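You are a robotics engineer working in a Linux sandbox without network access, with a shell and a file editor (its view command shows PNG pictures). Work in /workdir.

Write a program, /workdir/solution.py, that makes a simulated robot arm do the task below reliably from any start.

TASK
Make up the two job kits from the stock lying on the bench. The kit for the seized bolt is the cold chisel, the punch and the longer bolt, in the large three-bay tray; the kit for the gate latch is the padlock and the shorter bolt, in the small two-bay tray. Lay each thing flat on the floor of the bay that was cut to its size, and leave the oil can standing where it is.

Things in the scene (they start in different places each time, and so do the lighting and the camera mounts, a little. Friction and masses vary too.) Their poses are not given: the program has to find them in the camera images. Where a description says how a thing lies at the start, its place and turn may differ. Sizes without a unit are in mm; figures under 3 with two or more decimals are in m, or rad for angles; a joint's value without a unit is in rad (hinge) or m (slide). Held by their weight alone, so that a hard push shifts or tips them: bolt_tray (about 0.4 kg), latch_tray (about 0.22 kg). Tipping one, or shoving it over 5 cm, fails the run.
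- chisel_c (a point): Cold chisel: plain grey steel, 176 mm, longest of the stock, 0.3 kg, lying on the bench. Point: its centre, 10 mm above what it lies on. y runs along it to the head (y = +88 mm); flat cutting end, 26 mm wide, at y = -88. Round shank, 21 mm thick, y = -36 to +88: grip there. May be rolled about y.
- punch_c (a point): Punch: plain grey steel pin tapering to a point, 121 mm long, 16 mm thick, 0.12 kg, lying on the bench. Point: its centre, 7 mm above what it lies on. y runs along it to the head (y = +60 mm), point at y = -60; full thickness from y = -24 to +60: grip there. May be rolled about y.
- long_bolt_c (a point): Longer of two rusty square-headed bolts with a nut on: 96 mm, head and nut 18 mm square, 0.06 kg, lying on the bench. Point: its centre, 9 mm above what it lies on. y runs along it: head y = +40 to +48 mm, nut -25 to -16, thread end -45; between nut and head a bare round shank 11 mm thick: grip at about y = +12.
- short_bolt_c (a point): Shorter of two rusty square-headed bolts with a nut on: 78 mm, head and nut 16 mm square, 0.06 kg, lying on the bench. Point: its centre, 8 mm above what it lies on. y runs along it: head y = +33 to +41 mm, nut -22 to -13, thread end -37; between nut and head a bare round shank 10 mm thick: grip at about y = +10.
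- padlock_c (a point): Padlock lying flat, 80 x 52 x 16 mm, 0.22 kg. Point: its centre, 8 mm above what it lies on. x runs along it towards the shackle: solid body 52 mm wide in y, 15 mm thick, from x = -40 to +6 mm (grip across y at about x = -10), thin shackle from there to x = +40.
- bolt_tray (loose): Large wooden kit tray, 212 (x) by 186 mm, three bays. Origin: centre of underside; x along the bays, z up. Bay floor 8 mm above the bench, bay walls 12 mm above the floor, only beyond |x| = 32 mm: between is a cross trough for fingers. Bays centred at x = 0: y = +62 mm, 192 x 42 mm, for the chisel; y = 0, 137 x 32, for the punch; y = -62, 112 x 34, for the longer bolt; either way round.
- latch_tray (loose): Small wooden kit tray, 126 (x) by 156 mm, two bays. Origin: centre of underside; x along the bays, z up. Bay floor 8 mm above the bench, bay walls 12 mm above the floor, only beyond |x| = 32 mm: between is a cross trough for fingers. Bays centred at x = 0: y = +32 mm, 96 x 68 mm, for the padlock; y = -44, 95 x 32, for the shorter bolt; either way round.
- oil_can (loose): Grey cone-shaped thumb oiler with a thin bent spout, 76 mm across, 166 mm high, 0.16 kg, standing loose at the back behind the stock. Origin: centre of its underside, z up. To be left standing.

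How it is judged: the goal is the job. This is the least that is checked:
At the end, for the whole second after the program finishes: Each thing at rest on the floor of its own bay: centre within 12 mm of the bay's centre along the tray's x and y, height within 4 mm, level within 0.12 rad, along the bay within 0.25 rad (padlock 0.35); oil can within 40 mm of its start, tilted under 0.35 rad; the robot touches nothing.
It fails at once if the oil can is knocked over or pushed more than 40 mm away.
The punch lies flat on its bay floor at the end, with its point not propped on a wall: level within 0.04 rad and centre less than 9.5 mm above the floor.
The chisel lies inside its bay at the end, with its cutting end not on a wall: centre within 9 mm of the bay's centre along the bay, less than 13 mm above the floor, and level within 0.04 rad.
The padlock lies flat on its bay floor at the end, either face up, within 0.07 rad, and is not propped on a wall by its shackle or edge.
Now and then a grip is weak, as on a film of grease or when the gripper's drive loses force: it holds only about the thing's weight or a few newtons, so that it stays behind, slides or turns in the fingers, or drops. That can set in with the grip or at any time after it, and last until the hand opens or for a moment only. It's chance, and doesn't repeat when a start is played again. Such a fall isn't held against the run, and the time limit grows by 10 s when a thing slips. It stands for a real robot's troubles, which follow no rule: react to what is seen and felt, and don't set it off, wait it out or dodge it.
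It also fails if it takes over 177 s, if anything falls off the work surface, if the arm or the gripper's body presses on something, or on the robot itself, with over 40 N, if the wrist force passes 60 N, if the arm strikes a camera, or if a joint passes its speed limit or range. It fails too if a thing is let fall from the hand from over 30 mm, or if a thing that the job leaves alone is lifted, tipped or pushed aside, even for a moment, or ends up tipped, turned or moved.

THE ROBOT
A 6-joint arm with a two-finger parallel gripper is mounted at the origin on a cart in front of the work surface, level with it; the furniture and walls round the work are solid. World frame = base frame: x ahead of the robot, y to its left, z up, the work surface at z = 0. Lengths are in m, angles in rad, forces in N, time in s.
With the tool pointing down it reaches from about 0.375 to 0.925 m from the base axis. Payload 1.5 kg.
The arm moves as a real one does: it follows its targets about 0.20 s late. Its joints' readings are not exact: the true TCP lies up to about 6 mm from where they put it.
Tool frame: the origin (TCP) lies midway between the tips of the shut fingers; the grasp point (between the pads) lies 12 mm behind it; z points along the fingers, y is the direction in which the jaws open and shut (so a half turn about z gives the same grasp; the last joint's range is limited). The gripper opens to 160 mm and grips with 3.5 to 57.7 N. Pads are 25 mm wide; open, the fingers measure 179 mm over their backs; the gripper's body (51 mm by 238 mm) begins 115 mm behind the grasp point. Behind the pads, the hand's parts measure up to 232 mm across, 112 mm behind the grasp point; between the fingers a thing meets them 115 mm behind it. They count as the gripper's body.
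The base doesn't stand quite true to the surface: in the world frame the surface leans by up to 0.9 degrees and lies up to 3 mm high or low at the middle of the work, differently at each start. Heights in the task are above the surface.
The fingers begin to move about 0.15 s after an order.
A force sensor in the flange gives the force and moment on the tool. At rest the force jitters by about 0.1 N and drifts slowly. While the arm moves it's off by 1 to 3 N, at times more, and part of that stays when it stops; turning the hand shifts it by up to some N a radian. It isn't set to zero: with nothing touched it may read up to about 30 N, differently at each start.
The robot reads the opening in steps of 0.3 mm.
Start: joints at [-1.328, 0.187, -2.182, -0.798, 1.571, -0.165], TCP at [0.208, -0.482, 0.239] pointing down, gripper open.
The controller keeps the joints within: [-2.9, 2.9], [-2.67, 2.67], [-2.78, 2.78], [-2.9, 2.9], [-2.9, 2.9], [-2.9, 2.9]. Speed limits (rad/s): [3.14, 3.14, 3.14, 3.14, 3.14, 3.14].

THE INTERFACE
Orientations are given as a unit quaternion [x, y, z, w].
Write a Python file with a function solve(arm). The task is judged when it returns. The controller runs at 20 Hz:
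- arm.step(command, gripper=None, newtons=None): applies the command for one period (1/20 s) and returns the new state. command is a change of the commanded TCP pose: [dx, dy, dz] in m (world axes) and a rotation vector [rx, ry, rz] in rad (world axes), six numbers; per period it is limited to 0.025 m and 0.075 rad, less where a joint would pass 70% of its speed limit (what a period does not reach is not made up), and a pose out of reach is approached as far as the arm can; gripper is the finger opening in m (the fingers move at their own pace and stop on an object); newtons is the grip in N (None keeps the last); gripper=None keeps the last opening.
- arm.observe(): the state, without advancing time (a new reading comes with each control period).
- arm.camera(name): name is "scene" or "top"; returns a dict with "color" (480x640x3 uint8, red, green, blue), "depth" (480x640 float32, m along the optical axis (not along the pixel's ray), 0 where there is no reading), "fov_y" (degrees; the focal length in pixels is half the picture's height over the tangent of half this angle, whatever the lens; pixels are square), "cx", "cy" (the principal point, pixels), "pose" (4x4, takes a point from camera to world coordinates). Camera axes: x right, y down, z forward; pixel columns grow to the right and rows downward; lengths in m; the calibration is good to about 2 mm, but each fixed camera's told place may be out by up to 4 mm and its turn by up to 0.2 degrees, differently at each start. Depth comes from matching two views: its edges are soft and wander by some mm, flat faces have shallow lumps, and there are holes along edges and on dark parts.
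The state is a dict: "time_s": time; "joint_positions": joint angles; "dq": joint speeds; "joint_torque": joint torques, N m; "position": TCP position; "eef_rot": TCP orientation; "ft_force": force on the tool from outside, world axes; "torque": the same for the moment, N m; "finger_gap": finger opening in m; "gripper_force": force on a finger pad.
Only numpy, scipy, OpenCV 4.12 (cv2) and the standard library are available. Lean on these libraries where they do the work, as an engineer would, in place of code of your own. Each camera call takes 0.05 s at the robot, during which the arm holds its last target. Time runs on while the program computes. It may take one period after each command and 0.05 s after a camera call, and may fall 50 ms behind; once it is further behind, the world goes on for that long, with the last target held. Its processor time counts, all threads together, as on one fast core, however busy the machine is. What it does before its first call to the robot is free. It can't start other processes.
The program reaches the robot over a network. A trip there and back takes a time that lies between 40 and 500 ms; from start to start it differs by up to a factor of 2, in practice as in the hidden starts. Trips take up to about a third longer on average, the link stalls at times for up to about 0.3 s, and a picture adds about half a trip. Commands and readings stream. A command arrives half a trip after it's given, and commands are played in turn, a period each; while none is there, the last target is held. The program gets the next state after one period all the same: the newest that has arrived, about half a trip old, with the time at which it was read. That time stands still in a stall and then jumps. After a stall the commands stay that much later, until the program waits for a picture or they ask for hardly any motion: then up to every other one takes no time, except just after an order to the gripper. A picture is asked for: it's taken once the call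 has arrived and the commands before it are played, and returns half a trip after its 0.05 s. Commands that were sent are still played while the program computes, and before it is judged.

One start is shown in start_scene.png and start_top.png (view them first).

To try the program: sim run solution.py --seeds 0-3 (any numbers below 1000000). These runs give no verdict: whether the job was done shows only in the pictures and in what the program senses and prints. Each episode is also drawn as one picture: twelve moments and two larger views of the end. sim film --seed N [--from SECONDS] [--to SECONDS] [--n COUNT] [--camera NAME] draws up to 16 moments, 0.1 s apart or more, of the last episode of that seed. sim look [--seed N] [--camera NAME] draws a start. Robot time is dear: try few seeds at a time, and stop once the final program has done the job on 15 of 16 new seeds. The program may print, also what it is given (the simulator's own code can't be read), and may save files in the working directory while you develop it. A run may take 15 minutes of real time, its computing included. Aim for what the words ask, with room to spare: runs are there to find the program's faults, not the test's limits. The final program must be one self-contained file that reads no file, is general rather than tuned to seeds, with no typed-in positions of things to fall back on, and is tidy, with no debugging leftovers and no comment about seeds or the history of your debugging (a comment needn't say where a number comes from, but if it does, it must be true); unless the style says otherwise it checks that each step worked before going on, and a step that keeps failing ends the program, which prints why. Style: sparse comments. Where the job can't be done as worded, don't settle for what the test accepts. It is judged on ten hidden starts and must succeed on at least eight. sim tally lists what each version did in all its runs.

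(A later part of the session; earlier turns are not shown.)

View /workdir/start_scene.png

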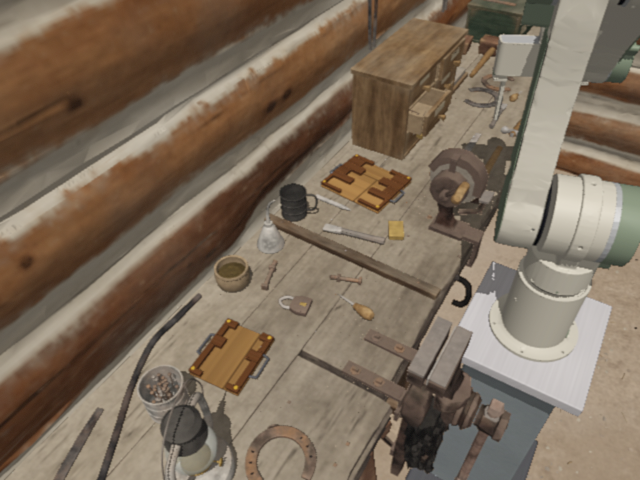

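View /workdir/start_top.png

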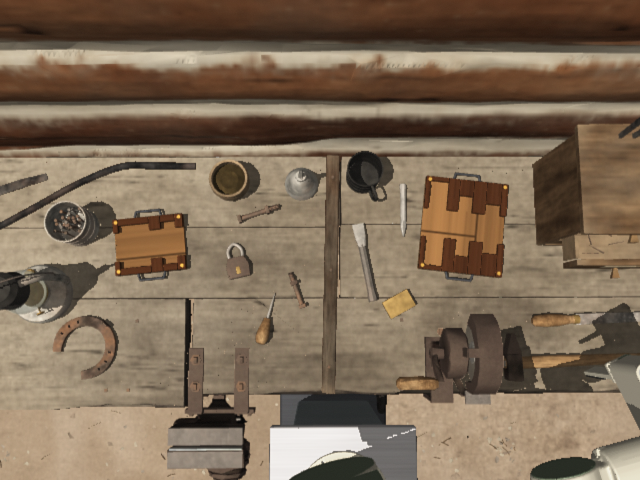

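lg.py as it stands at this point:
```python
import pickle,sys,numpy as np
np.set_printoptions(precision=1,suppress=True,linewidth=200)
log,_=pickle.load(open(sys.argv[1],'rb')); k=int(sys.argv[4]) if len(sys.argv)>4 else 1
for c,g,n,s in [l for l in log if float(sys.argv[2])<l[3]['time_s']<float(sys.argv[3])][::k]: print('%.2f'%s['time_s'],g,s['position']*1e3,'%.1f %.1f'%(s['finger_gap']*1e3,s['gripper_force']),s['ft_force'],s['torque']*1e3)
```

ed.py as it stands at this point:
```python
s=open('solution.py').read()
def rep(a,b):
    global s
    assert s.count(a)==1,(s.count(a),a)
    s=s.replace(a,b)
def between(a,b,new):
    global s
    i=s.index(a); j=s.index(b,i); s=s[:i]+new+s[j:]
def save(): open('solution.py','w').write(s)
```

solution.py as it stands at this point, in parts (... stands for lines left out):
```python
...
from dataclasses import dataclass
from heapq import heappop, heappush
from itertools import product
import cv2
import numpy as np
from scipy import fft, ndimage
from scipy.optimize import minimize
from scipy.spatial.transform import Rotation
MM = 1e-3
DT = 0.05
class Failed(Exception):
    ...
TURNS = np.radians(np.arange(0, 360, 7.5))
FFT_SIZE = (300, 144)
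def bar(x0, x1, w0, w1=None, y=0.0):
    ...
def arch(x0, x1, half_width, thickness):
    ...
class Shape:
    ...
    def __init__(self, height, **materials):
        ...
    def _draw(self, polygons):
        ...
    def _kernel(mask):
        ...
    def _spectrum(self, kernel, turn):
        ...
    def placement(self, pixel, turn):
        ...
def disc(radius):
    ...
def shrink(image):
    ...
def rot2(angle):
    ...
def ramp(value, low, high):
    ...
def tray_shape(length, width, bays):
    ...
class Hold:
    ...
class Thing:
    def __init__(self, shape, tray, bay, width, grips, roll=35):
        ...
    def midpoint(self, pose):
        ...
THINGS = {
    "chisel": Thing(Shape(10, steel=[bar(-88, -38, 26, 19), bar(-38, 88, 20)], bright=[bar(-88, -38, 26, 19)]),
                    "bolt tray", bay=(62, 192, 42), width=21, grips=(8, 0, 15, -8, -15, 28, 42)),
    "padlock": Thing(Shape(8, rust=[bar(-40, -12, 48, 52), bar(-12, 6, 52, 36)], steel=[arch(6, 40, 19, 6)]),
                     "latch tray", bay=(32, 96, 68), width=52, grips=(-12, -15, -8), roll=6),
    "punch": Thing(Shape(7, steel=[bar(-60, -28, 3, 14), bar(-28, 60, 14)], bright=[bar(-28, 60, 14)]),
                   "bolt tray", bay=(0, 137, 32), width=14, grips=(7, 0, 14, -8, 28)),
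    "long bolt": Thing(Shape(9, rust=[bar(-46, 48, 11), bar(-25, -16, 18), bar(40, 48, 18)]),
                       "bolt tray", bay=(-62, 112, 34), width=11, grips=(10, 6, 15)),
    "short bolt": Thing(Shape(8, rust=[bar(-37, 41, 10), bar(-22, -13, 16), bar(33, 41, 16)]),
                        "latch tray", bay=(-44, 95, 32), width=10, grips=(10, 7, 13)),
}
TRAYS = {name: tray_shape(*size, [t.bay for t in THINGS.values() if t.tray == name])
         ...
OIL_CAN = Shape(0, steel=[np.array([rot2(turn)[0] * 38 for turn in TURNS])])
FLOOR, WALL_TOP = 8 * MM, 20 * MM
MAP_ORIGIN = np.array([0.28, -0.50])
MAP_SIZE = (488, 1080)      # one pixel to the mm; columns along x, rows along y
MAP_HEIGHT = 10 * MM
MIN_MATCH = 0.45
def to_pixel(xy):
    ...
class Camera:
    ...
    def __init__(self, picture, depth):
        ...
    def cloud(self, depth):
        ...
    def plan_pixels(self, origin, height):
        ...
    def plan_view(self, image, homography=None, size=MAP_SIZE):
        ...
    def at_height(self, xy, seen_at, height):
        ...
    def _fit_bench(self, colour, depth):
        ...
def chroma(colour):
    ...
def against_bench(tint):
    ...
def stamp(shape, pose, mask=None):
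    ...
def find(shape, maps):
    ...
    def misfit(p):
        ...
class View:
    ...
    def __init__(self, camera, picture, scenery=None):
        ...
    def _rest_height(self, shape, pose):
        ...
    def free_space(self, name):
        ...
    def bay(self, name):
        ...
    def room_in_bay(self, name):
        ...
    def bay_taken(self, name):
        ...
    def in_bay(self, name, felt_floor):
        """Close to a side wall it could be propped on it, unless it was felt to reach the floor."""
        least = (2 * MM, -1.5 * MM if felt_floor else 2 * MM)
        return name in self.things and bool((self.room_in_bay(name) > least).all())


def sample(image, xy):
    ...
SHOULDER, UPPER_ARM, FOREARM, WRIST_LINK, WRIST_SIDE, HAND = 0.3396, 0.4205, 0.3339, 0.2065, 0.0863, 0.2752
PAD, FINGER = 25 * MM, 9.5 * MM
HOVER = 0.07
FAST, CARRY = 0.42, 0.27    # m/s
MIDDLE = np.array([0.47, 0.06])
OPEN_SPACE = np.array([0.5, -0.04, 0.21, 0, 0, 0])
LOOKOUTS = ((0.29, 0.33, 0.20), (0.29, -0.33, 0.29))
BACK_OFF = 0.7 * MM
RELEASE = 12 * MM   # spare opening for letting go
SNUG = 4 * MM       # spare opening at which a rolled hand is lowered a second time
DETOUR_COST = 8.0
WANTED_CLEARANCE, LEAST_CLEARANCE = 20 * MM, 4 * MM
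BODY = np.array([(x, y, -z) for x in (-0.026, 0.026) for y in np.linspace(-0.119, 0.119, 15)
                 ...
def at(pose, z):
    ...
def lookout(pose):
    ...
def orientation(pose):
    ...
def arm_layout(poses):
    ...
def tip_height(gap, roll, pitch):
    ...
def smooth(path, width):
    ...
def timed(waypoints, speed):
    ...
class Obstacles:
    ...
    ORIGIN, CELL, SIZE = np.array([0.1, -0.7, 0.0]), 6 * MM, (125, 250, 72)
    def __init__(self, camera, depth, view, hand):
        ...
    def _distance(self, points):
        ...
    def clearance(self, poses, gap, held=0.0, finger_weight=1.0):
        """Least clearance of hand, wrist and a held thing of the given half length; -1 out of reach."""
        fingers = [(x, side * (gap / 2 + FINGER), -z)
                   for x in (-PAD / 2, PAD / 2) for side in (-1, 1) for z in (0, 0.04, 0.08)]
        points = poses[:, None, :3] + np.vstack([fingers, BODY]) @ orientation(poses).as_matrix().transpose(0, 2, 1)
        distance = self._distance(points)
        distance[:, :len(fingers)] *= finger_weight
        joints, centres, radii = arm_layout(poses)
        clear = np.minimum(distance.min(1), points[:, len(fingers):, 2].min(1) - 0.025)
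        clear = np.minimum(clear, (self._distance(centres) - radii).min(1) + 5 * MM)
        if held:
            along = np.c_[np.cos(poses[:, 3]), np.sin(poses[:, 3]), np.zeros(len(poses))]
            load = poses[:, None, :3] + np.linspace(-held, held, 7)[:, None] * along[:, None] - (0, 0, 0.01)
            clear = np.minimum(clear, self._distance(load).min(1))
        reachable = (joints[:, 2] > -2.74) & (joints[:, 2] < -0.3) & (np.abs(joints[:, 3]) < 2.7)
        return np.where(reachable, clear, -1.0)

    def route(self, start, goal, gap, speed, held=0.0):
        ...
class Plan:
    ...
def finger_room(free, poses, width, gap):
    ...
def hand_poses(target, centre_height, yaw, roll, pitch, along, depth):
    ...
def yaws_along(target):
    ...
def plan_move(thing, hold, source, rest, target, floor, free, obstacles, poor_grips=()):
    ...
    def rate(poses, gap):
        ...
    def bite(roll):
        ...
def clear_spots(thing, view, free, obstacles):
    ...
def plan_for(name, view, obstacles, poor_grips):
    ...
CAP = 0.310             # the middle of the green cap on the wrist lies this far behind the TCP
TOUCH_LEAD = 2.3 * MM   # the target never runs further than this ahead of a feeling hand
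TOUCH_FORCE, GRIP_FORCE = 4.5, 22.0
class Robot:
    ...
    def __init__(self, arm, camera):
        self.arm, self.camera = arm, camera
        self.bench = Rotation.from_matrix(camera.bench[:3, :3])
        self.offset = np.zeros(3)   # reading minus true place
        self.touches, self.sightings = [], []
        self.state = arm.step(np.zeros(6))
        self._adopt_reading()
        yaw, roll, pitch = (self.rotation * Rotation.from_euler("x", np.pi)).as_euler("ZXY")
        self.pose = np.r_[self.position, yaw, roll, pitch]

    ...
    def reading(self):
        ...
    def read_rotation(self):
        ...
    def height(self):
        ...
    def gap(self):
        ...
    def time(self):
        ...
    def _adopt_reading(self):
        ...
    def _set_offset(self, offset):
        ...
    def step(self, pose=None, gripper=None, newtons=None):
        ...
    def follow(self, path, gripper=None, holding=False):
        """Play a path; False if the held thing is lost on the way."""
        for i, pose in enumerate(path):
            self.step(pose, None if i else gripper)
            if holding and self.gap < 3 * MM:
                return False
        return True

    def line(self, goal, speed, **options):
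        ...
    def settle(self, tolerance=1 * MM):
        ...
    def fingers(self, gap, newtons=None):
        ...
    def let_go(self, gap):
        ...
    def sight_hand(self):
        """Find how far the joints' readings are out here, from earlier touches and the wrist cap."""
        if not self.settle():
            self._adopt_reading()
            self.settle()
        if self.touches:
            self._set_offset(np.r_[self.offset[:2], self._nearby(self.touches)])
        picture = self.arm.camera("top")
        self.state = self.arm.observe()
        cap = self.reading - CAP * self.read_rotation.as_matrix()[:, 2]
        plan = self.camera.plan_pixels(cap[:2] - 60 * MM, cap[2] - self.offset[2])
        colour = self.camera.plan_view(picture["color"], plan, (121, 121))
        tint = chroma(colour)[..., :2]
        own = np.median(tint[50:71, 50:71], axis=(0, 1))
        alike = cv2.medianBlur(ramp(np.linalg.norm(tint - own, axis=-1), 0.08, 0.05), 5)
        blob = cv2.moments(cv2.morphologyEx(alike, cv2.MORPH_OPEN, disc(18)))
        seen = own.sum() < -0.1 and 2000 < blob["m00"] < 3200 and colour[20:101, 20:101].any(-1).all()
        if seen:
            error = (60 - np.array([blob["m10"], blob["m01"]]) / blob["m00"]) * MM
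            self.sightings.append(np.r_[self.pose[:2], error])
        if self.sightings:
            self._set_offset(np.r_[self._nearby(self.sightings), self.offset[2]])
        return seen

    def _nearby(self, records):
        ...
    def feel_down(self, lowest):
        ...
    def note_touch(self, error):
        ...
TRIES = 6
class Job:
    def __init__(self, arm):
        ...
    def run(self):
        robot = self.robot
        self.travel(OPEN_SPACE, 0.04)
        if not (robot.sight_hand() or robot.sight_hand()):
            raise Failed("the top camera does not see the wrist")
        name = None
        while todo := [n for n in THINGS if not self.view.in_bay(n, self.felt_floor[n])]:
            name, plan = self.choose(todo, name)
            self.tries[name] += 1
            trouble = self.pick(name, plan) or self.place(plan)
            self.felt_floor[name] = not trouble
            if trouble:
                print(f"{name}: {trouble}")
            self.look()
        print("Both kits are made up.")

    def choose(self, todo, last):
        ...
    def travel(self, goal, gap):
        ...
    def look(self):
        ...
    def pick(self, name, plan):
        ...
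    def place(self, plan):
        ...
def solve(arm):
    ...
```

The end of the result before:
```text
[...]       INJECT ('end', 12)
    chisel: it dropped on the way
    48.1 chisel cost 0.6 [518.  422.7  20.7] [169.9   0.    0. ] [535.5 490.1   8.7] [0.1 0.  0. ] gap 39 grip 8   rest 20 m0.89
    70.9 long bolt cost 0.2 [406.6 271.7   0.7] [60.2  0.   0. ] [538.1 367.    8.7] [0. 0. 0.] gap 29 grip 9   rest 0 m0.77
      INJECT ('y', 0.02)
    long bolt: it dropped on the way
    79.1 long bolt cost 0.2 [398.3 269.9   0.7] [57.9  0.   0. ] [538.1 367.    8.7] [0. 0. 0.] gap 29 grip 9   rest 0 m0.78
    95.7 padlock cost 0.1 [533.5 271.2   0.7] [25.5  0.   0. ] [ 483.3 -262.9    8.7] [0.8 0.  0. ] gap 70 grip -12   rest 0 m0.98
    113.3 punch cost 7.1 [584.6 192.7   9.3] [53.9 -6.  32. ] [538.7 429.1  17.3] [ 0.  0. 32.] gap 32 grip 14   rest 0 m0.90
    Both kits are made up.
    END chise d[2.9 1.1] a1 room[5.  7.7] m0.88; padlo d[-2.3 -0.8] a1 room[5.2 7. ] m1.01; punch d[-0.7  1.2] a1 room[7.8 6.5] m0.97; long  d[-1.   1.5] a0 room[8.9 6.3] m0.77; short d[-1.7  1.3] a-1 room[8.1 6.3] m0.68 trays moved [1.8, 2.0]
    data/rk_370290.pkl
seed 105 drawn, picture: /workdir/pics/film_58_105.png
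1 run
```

```bash
cd /workdir; rm -f data/rj_352273.pkl; cat > slips.py <<'E'
import pickle,sys,glob,numpy as np
for fn in sorted(glob.glob('data/r[%s]_*.pkl'%sys.argv[1])):
    log,_=pickle.load(open(fn,'rb')); g=None; held=False; n=0
    T=np.array([(s['time_s'],s['position'][2]*1e3,s['finger_gap']*1e3,s['gripper_force']) for _,_,_,s in log]); start=None
    for i,(c,gg,nn,s) in enumerate(log):
        if gg is not None:
            if start is not None and i-start>12:
                n+=1; seg=T[start:i]; k=np.flatnonzero(seg[:,3]>15)
                if not len(k) or (seg[k[0]:,3]<15).any():
                    j=k[0]+np.flatnonzero(seg[k[0]:,3]<15)[0] if len(k) else 8
                    print(fn,'t %.1f'%seg[j,0],' '.join('[z%.0f g%.1f f%.0f]'%tuple(r[1:]) for r in seg[max(j-2,0):j+7]),'end gap %.1f'%seg[-1,2])
            start=i if gg==0 and nn else None
    print(fn,n,'grips')
E
python3 slips.py abfghij; python3 lg.py data/ri_381771.pkl 109.5 112.2
```

```text
data/ra_373826.pkl t 48.3 [z47 g9.1 f22] [z52 g9.1 f22] [z57 g5.9 f0] [z62 g2.1 f0] end gap 2.1
data/ra_373826.pkl t 55.3 [z8 g9.1 f22] [z8 g9.1 f22] [z8 g9.1 f12] [z8 g9.8 f2] [z8 g9.8 f1] [z8 g9.8 f1] [z8 g9.8 f1] [z8 g9.8 f1] [z8 g9.8 f1] end gap 0.3
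data/ra_373826.pkl 7 grips
data/ra_392390.pkl 7 grips
data/rb_351680.pkl t 52.4 [z4 g10.1 f22] [z4 g10.5 f16] [z4 g10.5 f12] [z4 g10.5 f12] [z4 g10.5 f12] [z4 g10.5 f12] [z4 g10.5 f12] [z4 g10.5 f12] [z4 g10.5 f12] end gap 0.3
data/rb_351680.pkl 6 grips
data/rb_355473.pkl 5 grips
data/rb_356637.pkl t 63.6 [z68 g12.6 f22] [z68 g12.6 f22] [z68 g12.9 f9] [z68 g12.2 f22] [z68 g12.2 f22] [z68 g12.2 f22] [z68 g12.2 f22] [z68 g12.2 f22] [z68 g12.2 f22] end gap 12.2
data/rb_356637.pkl t 79.6 [z63 g9.4 f22] [z64 g9.4 f16] [z65 g9.8 f6] [z65 g9.4 f22] [z65 g9.4 f22] [z65 g9.4 f22] [z65 g9.4 f22] [z65 g9.4 f22] [z65 g9.4 f22] end gap 9.4
data/rb_356637.pkl 5 grips
data/rb_389315.pkl t 34.7 [z5 g9.4 f22] [z5 g9.4 f22] [z5 g9.8 f5] [z5 g9.8 f3] [z5 g9.8 f3] [z5 g9.8 f3] [z5 g9.8 f3] [z5 g9.8 f3] [z5 g9.8 f3] end gap 9.8
data/rb_389315.pkl 6 grips
data/rf_381771.pkl 5 grips
data/rg_381771.pkl 5 grips
data/rh_336672.pkl 6 grips
data/rh_354724.pkl 6 grips
data/rh_379774.pkl 5 grips
data/ri_381771.pkl t 112.4 [z6 g9.1 f22] [z7 g8.7 f22] [z10 g3.5 f0] [z14 g1.4 f0] [z18 g0.3 f0] [z23 g0.3 f0] [z29 g0.3 f0] [z35 g0.3 f0] [z40 g0.3 f0] end gap 0.3
data/ri_381771.pkl 7 grips
data/rj_360178.pkl t 127.7 [z66 g50.6 f22] [z66 g49.9 f22] [z67 g32.5 f0] [z67 g13.3 f0] [z66 g4.5 f0] [z67 g1.7 f0] end gap 1.7
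data/rj_360178.pkl 9 grips
109.54 None [416.2 103.    3.5] 27.9 9.2 [-16.6   3.1  28.1] [  41.  2553.5  205.8]
109.59 None [416.2 103.    3.6] 27.9 8.0 [-16.5   3.3  25.5] [  75.6 2193.7  217.6]
109.64 None [416.2 103.    3.7] 27.9 5.2 [-15.5   3.1  20.1] [ 205.3 1299.2  213.6]
109.69 None [416.1 103.    4. ] 27.9 3.5 [-14.6   3.1  17. ] [278.  704.8 220.9]
109.74 0.014 [416.1 103.    4.1] 27.9 2.6 [-14.2   3.1  15.2] [312.1 402.6 223.1]
109.79 None [416.1 103.    4.2] 27.9 2.2 [-13.8   3.3  14.2] [339.5 229.9 237.2]
109.84 None [416.1 103.    4.3] 27.9 1.9 [-13.3   3.1  13.7] [344.4 110.5 238.9]
109.89 None [416.1 103.    4.3] 27.9 1.6 [-13.2   3.1  13.1] [368.8 -47.3 237.9]
109.94 None [416.  103.    4.4] 27.9 1.3 [-13.2   3.2  12.2] [ 380.5 -163.8  238.4]
109.99 None [416.  103.    4.4] 27.9 1.0 [-13.1   3.2  11.7] [ 402.  -258.8  234.5]
110.04 None [416.  103.2   4.5] 24.8 0.1 [-12.7   4.1  10.2] [ 514.  -522.7  198.3]
110.09 None [415.8 103.1   4.5] 18.1 0.0 [-12.8   4.    9.7] [ 496.2 -529.3  196.9]
110.14 None [415.7 103.    4.5] 15.4 0.0 [-12.7   3.8   9.1] [ 478.7 -543.4  225.1]
110.19 None [415.8 103.    4.6] 14.7 0.0 [-12.6   3.7   9.2] [ 440.7 -544.   245.4]
110.24 None [415.8 103.    4.7] 14.3 0.0 [-12.8   3.5   9.5] [ 421.3 -538.2  249.2]
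110.29 None [415.8 102.9   4.7] 14.0 0.0 [-12.6   3.1   9.7] [ 409.5 -547.1  255.2]
110.34 None [415.9 103.    4.8] 14.0 0.0 [-12.9   3.4   9.8] [ 433.7 -555.5  242. ]
110.39 None [415.9 103.    4.8] 14.0 0.0 [-12.7   3.6   9.5] [ 425.  -540.4  245.5]
110.44 None [415.9 102.9   4.8] 14.0 0.0 [-12.9   3.7   9.7] [ 426.6 -548.6  234.6]
110.49 None [415.9 103.    4.8] 14.0 0.0 [-12.7   3.8   9.7] [ 435.  -541.7  254.3]
110.54 None [415.8 103.    4.8] 14.0 0.0 [-12.9   3.5   9.6] [ 433.9 -536.6  248.2]
110.59 None [415.9 103.    4.8] 14.0 0.0 [-12.9   3.5   9.5] [ 430.5 -543.5  247.3]
110.64 None [415.9 103.    4.8] 14.0 0.0 [-13.1   3.6   9.5] [ 434.1 -538.9  251.9]
110.69 None [415.9 103.    4.8] 14.0 0.0 [-13.2   3.5   9.7] [ 426.8 -527.   251.7]
110.74 None [416.  103.    4.6] 14.0 0.0 [-13.2   4.    9.7] [ 426.  -536.3  246.3]
110.79 None [416.  103.    4.1] 14.0 0.0 [-12.9   3.5   9.7] [ 440.8 -552.9  250. ]
110.84 None [415.9 103.    3.6] 14.0 0.1 [-12.9   3.8  10.1] [ 429.3 -547.7  219.1]
110.89 None [415.9 103.    3.3] 14.0 1.1 [-13.2   3.5  11.8] [ 387.4 -235.9  245.2]
110.94 None [416.  103.    3.1] 14.0 1.8 [-13.4   3.3  13.2] [342.7  -2.7 240.9]
110.99 None [416. 103.   3.] 14.0 2.3 [-13.4   3.4  14.3] [306.3 207.4 221.6]
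111.04 None [416.  103.    2.9] 14.0 2.9 [-13.9   3.3  15.6] [290.3 442.8 217.3]
111.09 None [416.1 103.    2.8] 14.0 4.2 [-14.4   3.6  18.2] [216.4 885.5 198. ]
111.14 0.0 [416.1 103.    2.6] 14.0 6.0 [-15.2   3.4  21.8] [ 149.9 1494.3  188.7]
111.19 None [416.1 103.    2.5] 14.0 7.9 [-15.8   3.4  25.8] [  36.6 2150.5  165.2]
111.24 None [416.1 103.    2.4] 14.0 8.6 [-16.2   3.4  27.1] [   3.  2356.6  145.9]
111.29 None [416.1 103.    2.4] 14.0 7.4 [-15.9   3.8  24.8] [  67.3 1992.3  157.5]
111.34 None [416.1 103.    2.6] 14.0 4.8 [-15.5   3.7  19.2] [ 183.  1130.5  188.6]
111.39 None [416.  103.    2.8] 14.0 3.1 [-14.6   3.7  15.9] [278.5 567.1 215.8]
111.44 None [416.1 103.9   2.9] 10.8 0.7 [-13.5   6.5  11. ] [ 845.9 -334.   -24.1]
111.49 None [416.1 103.3   2.9] 9.1 22.5 [-12.6   4.3  10.1] [ 502.9 -549.2  198.7]
111.54 None [416.1 103.    3. ] 9.1 22.2 [-12.5   3.5  10. ] [ 488.2 -587.6  221.1]
111.59 None [416.  103.1   3.1] 9.1 22.2 [-12.7   3.4   9.4] [ 448.1 -619.6  253.8]
111.64 None [415.8 103.1   3.2] 9.1 22.1 [-13.    3.7   9.5] [ 467.  -587.5  244.7]
111.69 None [415.7 102.9   3.3] 9.1 22.0 [-13.1   3.1   9.2] [ 442.4 -598.3  250.7]
111.74 None [415.6 103.    3.3] 9.1 22.0 [-13.1   3.1   9.2] [ 461.7 -588.6  237. ]
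111.79 None [415.7 103.    3.4] 9.1 22.0 [-13.    3.1   9.2] [ 445.7 -612.4  247.3]
111.84 None [415.8 102.9   3.5] 9.1 22.0 [-13.1   3.    9.3] [ 434.5 -594.5  238.2]
111.89 None [415.7 103.    3.6] 9.1 22.0 [-13.    2.9   9.4] [ 441.8 -597.6  246.7]
111.94 None [415.8 103.    3.6] 9.1 22.0 [-13.    3.3   9.2] [ 452.4 -586.7  234.8]
111.99 None [415.8 103.    3.6] 9.1 22.0 [-13.    3.1   9.2] [ 432.7 -595.3  248.7]
112.04 None [415.8 103.    3.7] 9.1 22.0 [-13.    3.    9.1] [ 433.3 -585.2  249.9]
112.09 None [415.8 103.    3.7] 9.1 22.0 [-13.2   3.    9.1] [ 435.7 -579.1  251.4]
112.14 None [415.8 103.    3.7] 9.1 22.0 [-13.    2.7   9.1] [ 454.  -584.3  258.3]
112.19 None [415.6 103.    3.8] 9.1 22.0 [-13.3   2.9   8.8] [ 439.3 -609.7  250.2]
```

```bash
cd /workdir; python3 - <<'E'
from ed import *
rep('''        """Close to a side wall it could be propped on it, unless it was felt to reach the floor."""
        least = (2 * MM, -1.5 * MM if felt_floor else 2 * MM)
''','''        """Close to a wall it could be propped on it, unless it was felt to reach the floor."""
        least = (0.5 * MM, -1.5 * MM) if felt_floor else (2 * MM, 2 * MM)
''')
rep('''        seen = own.sum() < -0.1 and 2000 < blob["m00"] < 3200 and colour[20:101, 20:101].any(-1).all()
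''','''        depth = self.camera.plan_view(np.where(picture["depth"] > 0, picture["depth"], 9), plan, (121, 121))
        in_view = depth[20:101, 20:101].min() > np.median(depth[50:71, 50:71]) - 0.1
        seen = in_view and own.sum() < -0.1 and 2000 < blob["m00"] < 3200
''')
rep("TRIES = 6\n","TRIES = 6\nTIME_LIMIT, TIME_PER_SLIP, TIME_PER_MOVE = 177, 10, 17\n")
rep('''            name, plan = self.choose''','''            if robot.time > TIME_LIMIT + TIME_PER_SLIP * robot.slips - TIME_PER_MOVE:
                raise Failed(f"no time is left for: {', '.join(todo)}")
            name, plan = self.choose''')
rep('''            if holding and self.gap < 3 * MM:
''','''            if holding and self.gap < 3 * MM:
                self.slips += 1
''')
rep("self.touches, self.sightings = [], []","self.touches, self.sightings, self.slips = [], [], 0")
rep('''        """Least clearance of hand, wrist and a held thing of the given half length; -1 out of reach."""''','''        """Least clearance of hand, wrist and a held thing of the given half length; -1 if out of reach."""''')
save()
E
cat > t12.py <<'E'
import pickle,glob
from solution import *
class A:
    def step(s,*a): return s.s
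    def observe(s): return s.s
    def camera(s,n): return s.p
tot=0
for fn in sorted(glob.glob('data/r[abdehijk]_*.pkl')):
    log,pics=pickle.load(open(fn,'rb')); cam=Camera(pics[0][2],pics[0][2]['depth']); a=A(); out=[]
    for s,n,p in pics[4:]:
        if s['position'][0]<.33: continue
        a.s,a.p=s,p; r=Robot(a,cam); r.settle=lambda:True
        out.append(tuple((r.offset[:2]*1e3).round().astype(int).tolist()) if r.sight_hand() else 'X')
    print(fn[5:],*out)
E
python3 t12.py; python3 -m pyflakes solution.py 2>/dev/null; awk 'length>120' solution.py; sim run solution.py --seeds 200-203
```

```text
ra_373826.pkl (-4, -2) (-3, -4) (-2, -3) (-3, -4) (-3, -3) (-3, -3) (-3, -3) X (-5, -2) (-4, -1) (-4, -3) (-3, -3)
ra_392390.pkl (2, -7) (1, -6) (1, -7) (0, -6) (3, -7) (4, -7) (4, -8) (3, -7) (1, -6) (3, -7) (2, -7) (3, -9)
rb_351680.pkl (0, -2) (-1, -2) (0, -3) (1, -3) (2, -3) (2, -3) (-1, -2) (1, -2) (1, -2) (1, -3) (0, -3)
rb_355473.pkl (-2, 0) (1, -1) (0, 0) (-3, 1) (-2, 0) (-3, 1) (0, -1) (2, -1) (1, -1) (-3, 1)
rb_356637.pkl (-4, -2) (-6, -2) (-4, -1) (-2, -4) (-2, -4) (-2, -6) (-3, -4) (-2, -5) (-4, -4) (-6, -2)
rb_389315.pkl (4, -4) (4, -3) (4, -4) (4, -4) (3, -3) (3, -3) (4, -4) (4, -4) (4, -3) (4, -4) (3, -4)
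rd_350162.pkl (-2, -2) (-3, -1) (-4, 0) (-2, -1) (-3, -1) (0, -2) (-3, 0) (0, -2) (1, -3) (1, -2) (-1, -3) (0, -2) (0, -2) (1, -2)
re_391409.pkl (-2, -3) (-1, -4) (0, -3) (1, -3) (1, -3) (0, -6) (1, -5) (-3, -2) (-3, -1) (-3, -1) (-1, -2) (-2, -2) (-1, -4) (0, -6) (-1, -4) (-2, -1)
rh_336672.pkl (0, -3) (-2, -3) (-3, -3) (-2, -3) (1, -3) (1, -4) (-3, -3) (0, -3) (1, -5) (-1, -4) (0, -3) (0, -3) (-3, -2)
rh_354724.pkl (1, 3) (0, 3) (-2, 4) (-1, 4) (2, 0) (2, 2) (2, 2) (1, 2) (2, 2) (1, 2) (2, 3) (2, 2) (-3, 4)
rh_379774.pkl (-3, -4) (-5, -4) (-2, -6) (-3, -6) (-3, -7) (-4, -5) (-6, -3) (-7, -4) (-2, -8) (-4, -6) (-6, -3)
ri_381771.pkl (4, 1) (3, 1) (2, 3) (3, 1) (5, -1) (5, 1) (5, 0) (4, 0) (3, -1) (1, 2) (4, 1) (4, 0) (4, 0) (1, 3)
rj_360178.pkl (3, -3) (3, -3) (6, -3) (5, -2) (5, -2) (5, -3) (5, -3) (1, -2) (1, -2) (4, -2) (5, -3) (1, -3) (5, -2) (5, -3) (3, -2) (2, -2)
rk_370290.pkl (-1, -7) (-3, -8) (-3, -8) (-3, -7) (-3, -7) (-2, -9) (-3, -10) (-2, -8) (-2, -8) (-2, -9) (-2, -9) (-3, -8) (-4, -9) (-4, -11)
seed 200: ran (105.41 s, 3.33 s of it while the program computed)
  peaks (forces smoothed over 0.04 s; joint_speed as a share of its limit): {'wrist_N': 24.62, 'joint_speed': 0.51}
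  printed:
    long bolt: the grip is weak
    Both kits are made up.
seed 201: ran (98.08 s, 3.08 s of it while the program computed)
  peaks (forces smoothed over 0.04 s; joint_speed as a share of its limit): {'wrist_N': 25.37, 'joint_speed': 0.51}
  printed:
    Both kits are made up.
seed 202: ran (112.99 s, 3.18 s of it while the program computed)
  peaks (forces smoothed over 0.04 s; joint_speed as a share of its limit): {'wrist_N': 28.72, 'joint_speed': 0.45}
  printed:
    short bolt: it dropped on the way
    Both kits are made up.
seed 203: ran (136.2 s, 3.42 s of it while the program computed)
  peaks (forces smoothed over 0.04 s; joint_speed as a share of its limit): {'wrist_N': 25.28, 'joint_speed': 0.65}
  printed:
    long bolt: the grip is weak
    Both kits are made up.
seed 200 drawn, picture: /workdir/pics/film_65_200.png
seed 201 drawn, picture: /workdir/pics/film_65_201.png
seed 202 drawn, picture: /workdir/pics/film_65_202.png
seed 203 drawn, picture: /workdir/pics/film_65_203.png
4 run
```

```bash
cd /workdir; sim run solution.py --seeds 204-207; cat > crop.py <<'E'
import cv2,glob,sys,numpy as np
ims=[]
for s in sys.argv[1:]:
    f=sorted(glob.glob('pics/film_*_%s.png'%s),key=lambda f:int(f.split('_')[1]))[-1]; im=cv2.imread(f)[675+125:675+335,70:530]
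    im=cv2.resize(im,None,fx=2.1,fy=2.1,interpolation=cv2.INTER_CUBIC); cv2.putText(im,s,(5,20),0,.7,(0,255,255),2); ims.append(im)
cv2.imwrite('a.png',np.vstack([np.hstack(ims[i:i+2]) for i in range(0,len(ims),2)]))
E
python3 crop.py 200 201 202 203 204 205 206 207
```

View /workdir/a.png

```text
seed 204: ran (115.52 s, 2.48 s of it while the program computed)
  peaks (forces smoothed over 0.04 s; joint_speed as a share of its limit): {'wrist_N': 27.41, 'joint_speed': 0.51}
  printed:
    punch: it dropped on the way
    Both kits are made up.
seed 205: ran (120.64 s, 2.71 s of it while the program computed)
  peaks (forces smoothed over 0.04 s; joint_speed as a share of its limit): {'wrist_N': 29.7, 'joint_speed': 0.51}
  printed:
    padlock: it slipped out as the hand rose
    padlock: it dropped on the way
    Both kits are made up.
seed 206: ran (114.12 s, 2.98 s of it while the program computed)
  peaks (forces smoothed over 0.04 s; joint_speed as a share of its limit): {'wrist_N': 31.74, 'joint_speed': 0.55}
  printed:
    Both kits are made up.
seed 207: ran (107.71 s, 3.85 s of it while the program computed)
  peaks (forces smoothed over 0.04 s; joint_speed as a share of its limit): {'wrist_N': 26.34, 'joint_speed': 0.51}
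  printed:
    Both kits are made up.
seed 204 drawn, picture: /workdir/pics/film_69_204.png
seed 205 drawn, picture: /workdir/pics/film_69_205.png
seed 206 drawn, picture: /workdir/pics/film_69_206.png
seed 207 drawn, picture: /workdir/pics/film_69_207.png
4 run
```

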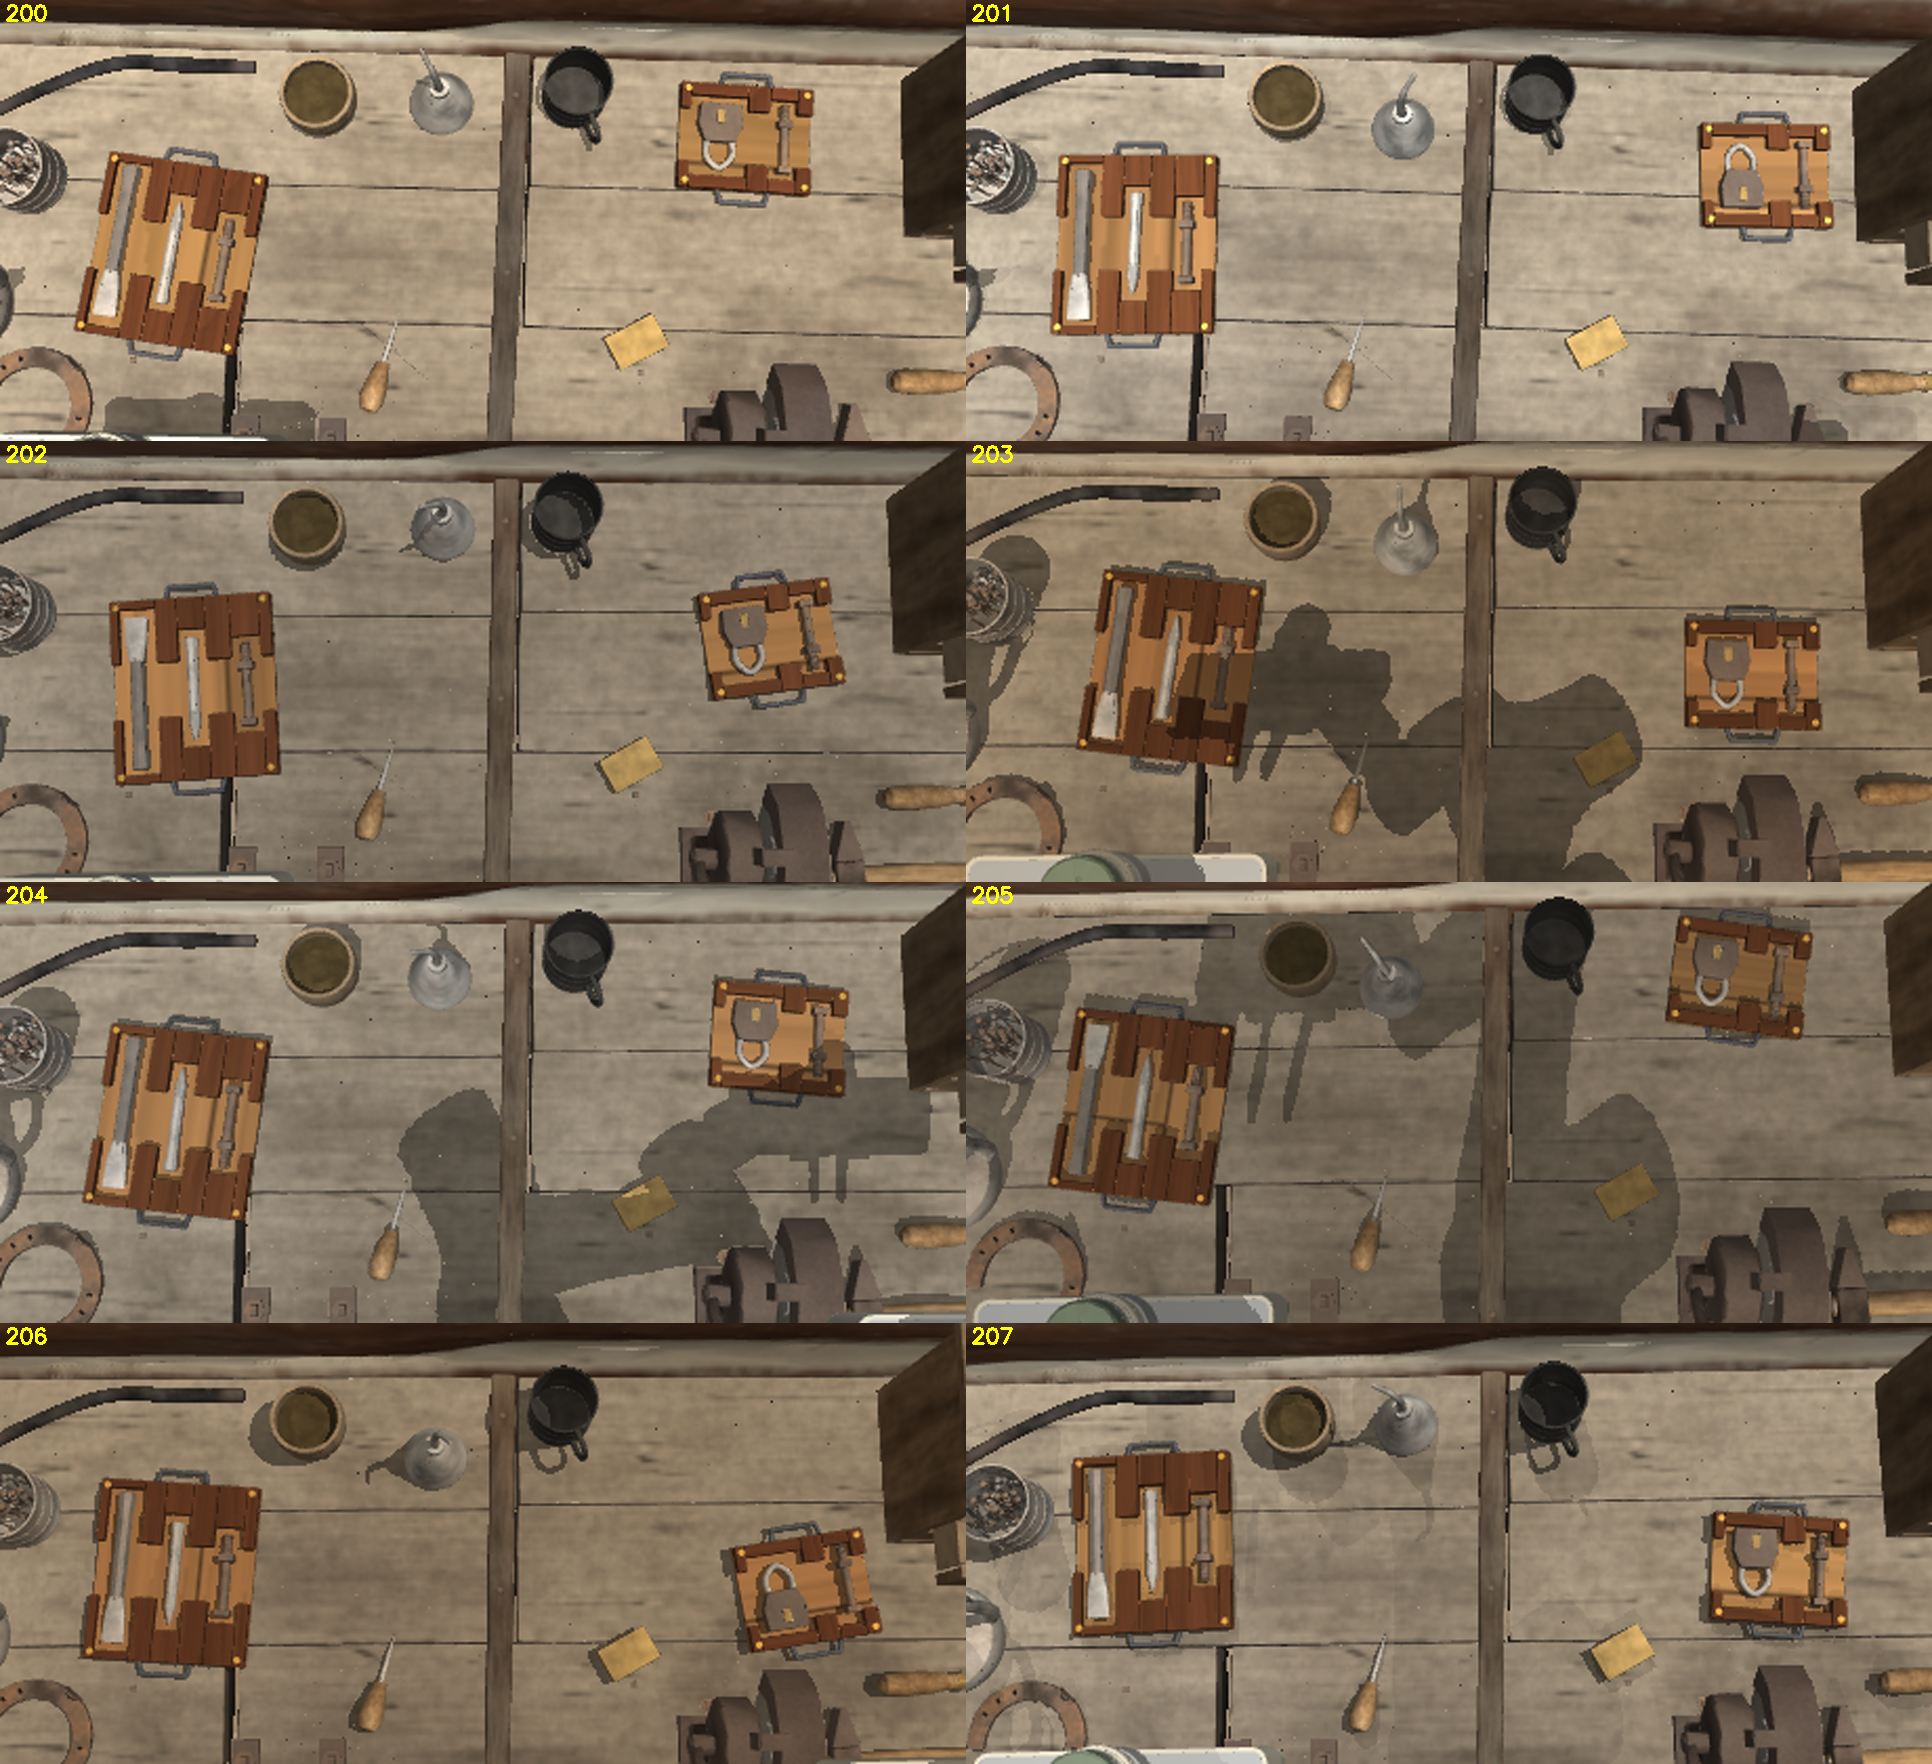

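```bash
cd /workdir; sim run solution.py --seeds 208-211; sim run solution.py --seeds 212-215; python3 crop.py 208 209 210 211 212 213 214 215
```

View /workdir/a.png

```text
seed 208: ran (96.8 s, 2.14 s of it while the program computed)
  peaks (forces smoothed over 0.04 s; joint_speed as a share of its limit): {'wrist_N': 26.32, 'joint_speed': 0.64}
  printed:
    Both kits are made up.
seed 209: ran (107.14 s, 3.05 s of it while the program computed)
  peaks (forces smoothed over 0.04 s; joint_speed as a share of its limit): {'wrist_N': 29.86, 'joint_speed': 0.51}
  printed:
    padlock: it slipped out as the hand rose
    Both kits are made up.
seed 210: ran (114.08 s, 2.94 s of it while the program computed)
  peaks (forces smoothed over 0.04 s; joint_speed as a share of its limit): {'wrist_N': 27.32, 'joint_speed': 0.46}
  printed:
    long bolt: it slipped out as the hand rose
    Both kits are made up.
seed 211: ran (93.89 s, 2.35 s of it while the program computed)
  peaks (forces smoothed over 0.04 s; joint_speed as a share of its limit): {'wrist_N': 26.39, 'joint_speed': 0.44}
  printed:
    Both kits are made up.
seed 208 drawn, picture: /workdir/pics/film_73_208.png
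seed 209 drawn, picture: /workdir/pics/film_73_209.png
seed 210 drawn, picture: /workdir/pics/film_73_210.png
seed 211 drawn, picture: /workdir/pics/film_73_211.png
4 run
seed 212: ran (97.64 s, 3.1 s of it while the program computed)
  peaks (forces smoothed over 0.04 s; joint_speed as a share of its limit): {'wrist_N': 30.47, 'joint_speed': 0.51}
  printed:
    Both kits are made up.
seed 213: ran (124.9 s, 3.95 s of it while the program computed)
  peaks (forces smoothed over 0.04 s; joint_speed as a share of its limit): {'wrist_N': 28.72, 'joint_speed': 0.47}
  printed:
    long bolt: it slipped out as the hand rose
    Both kits are made up.
seed 214: ran (112.24 s, 2.42 s of it while the program computed)
  peaks (forces smoothed over 0.04 s; joint_speed as a share of its limit): {'wrist_N': 26.4, 'joint_speed': 0.51}
  printed:
    padlock: it slipped out as the hand rose
    Both kits are made up.
seed 215: ran (99.43 s, 2.42 s of it while the program computed)
  peaks (forces smoothed over 0.04 s; joint_speed as a share of its limit): {'wrist_N': 30.02, 'joint_speed': 0.51}
  printed:
    Both kits are made up.
seed 212 drawn, picture: /workdir/pics/film_77_212.png
seed 213 drawn, picture: /workdir/pics/film_77_213.png
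seed 214 drawn, picture: /workdir/pics/film_77_214.png
seed 215 drawn, picture: /workdir/pics/film_77_215.png
4 run
```

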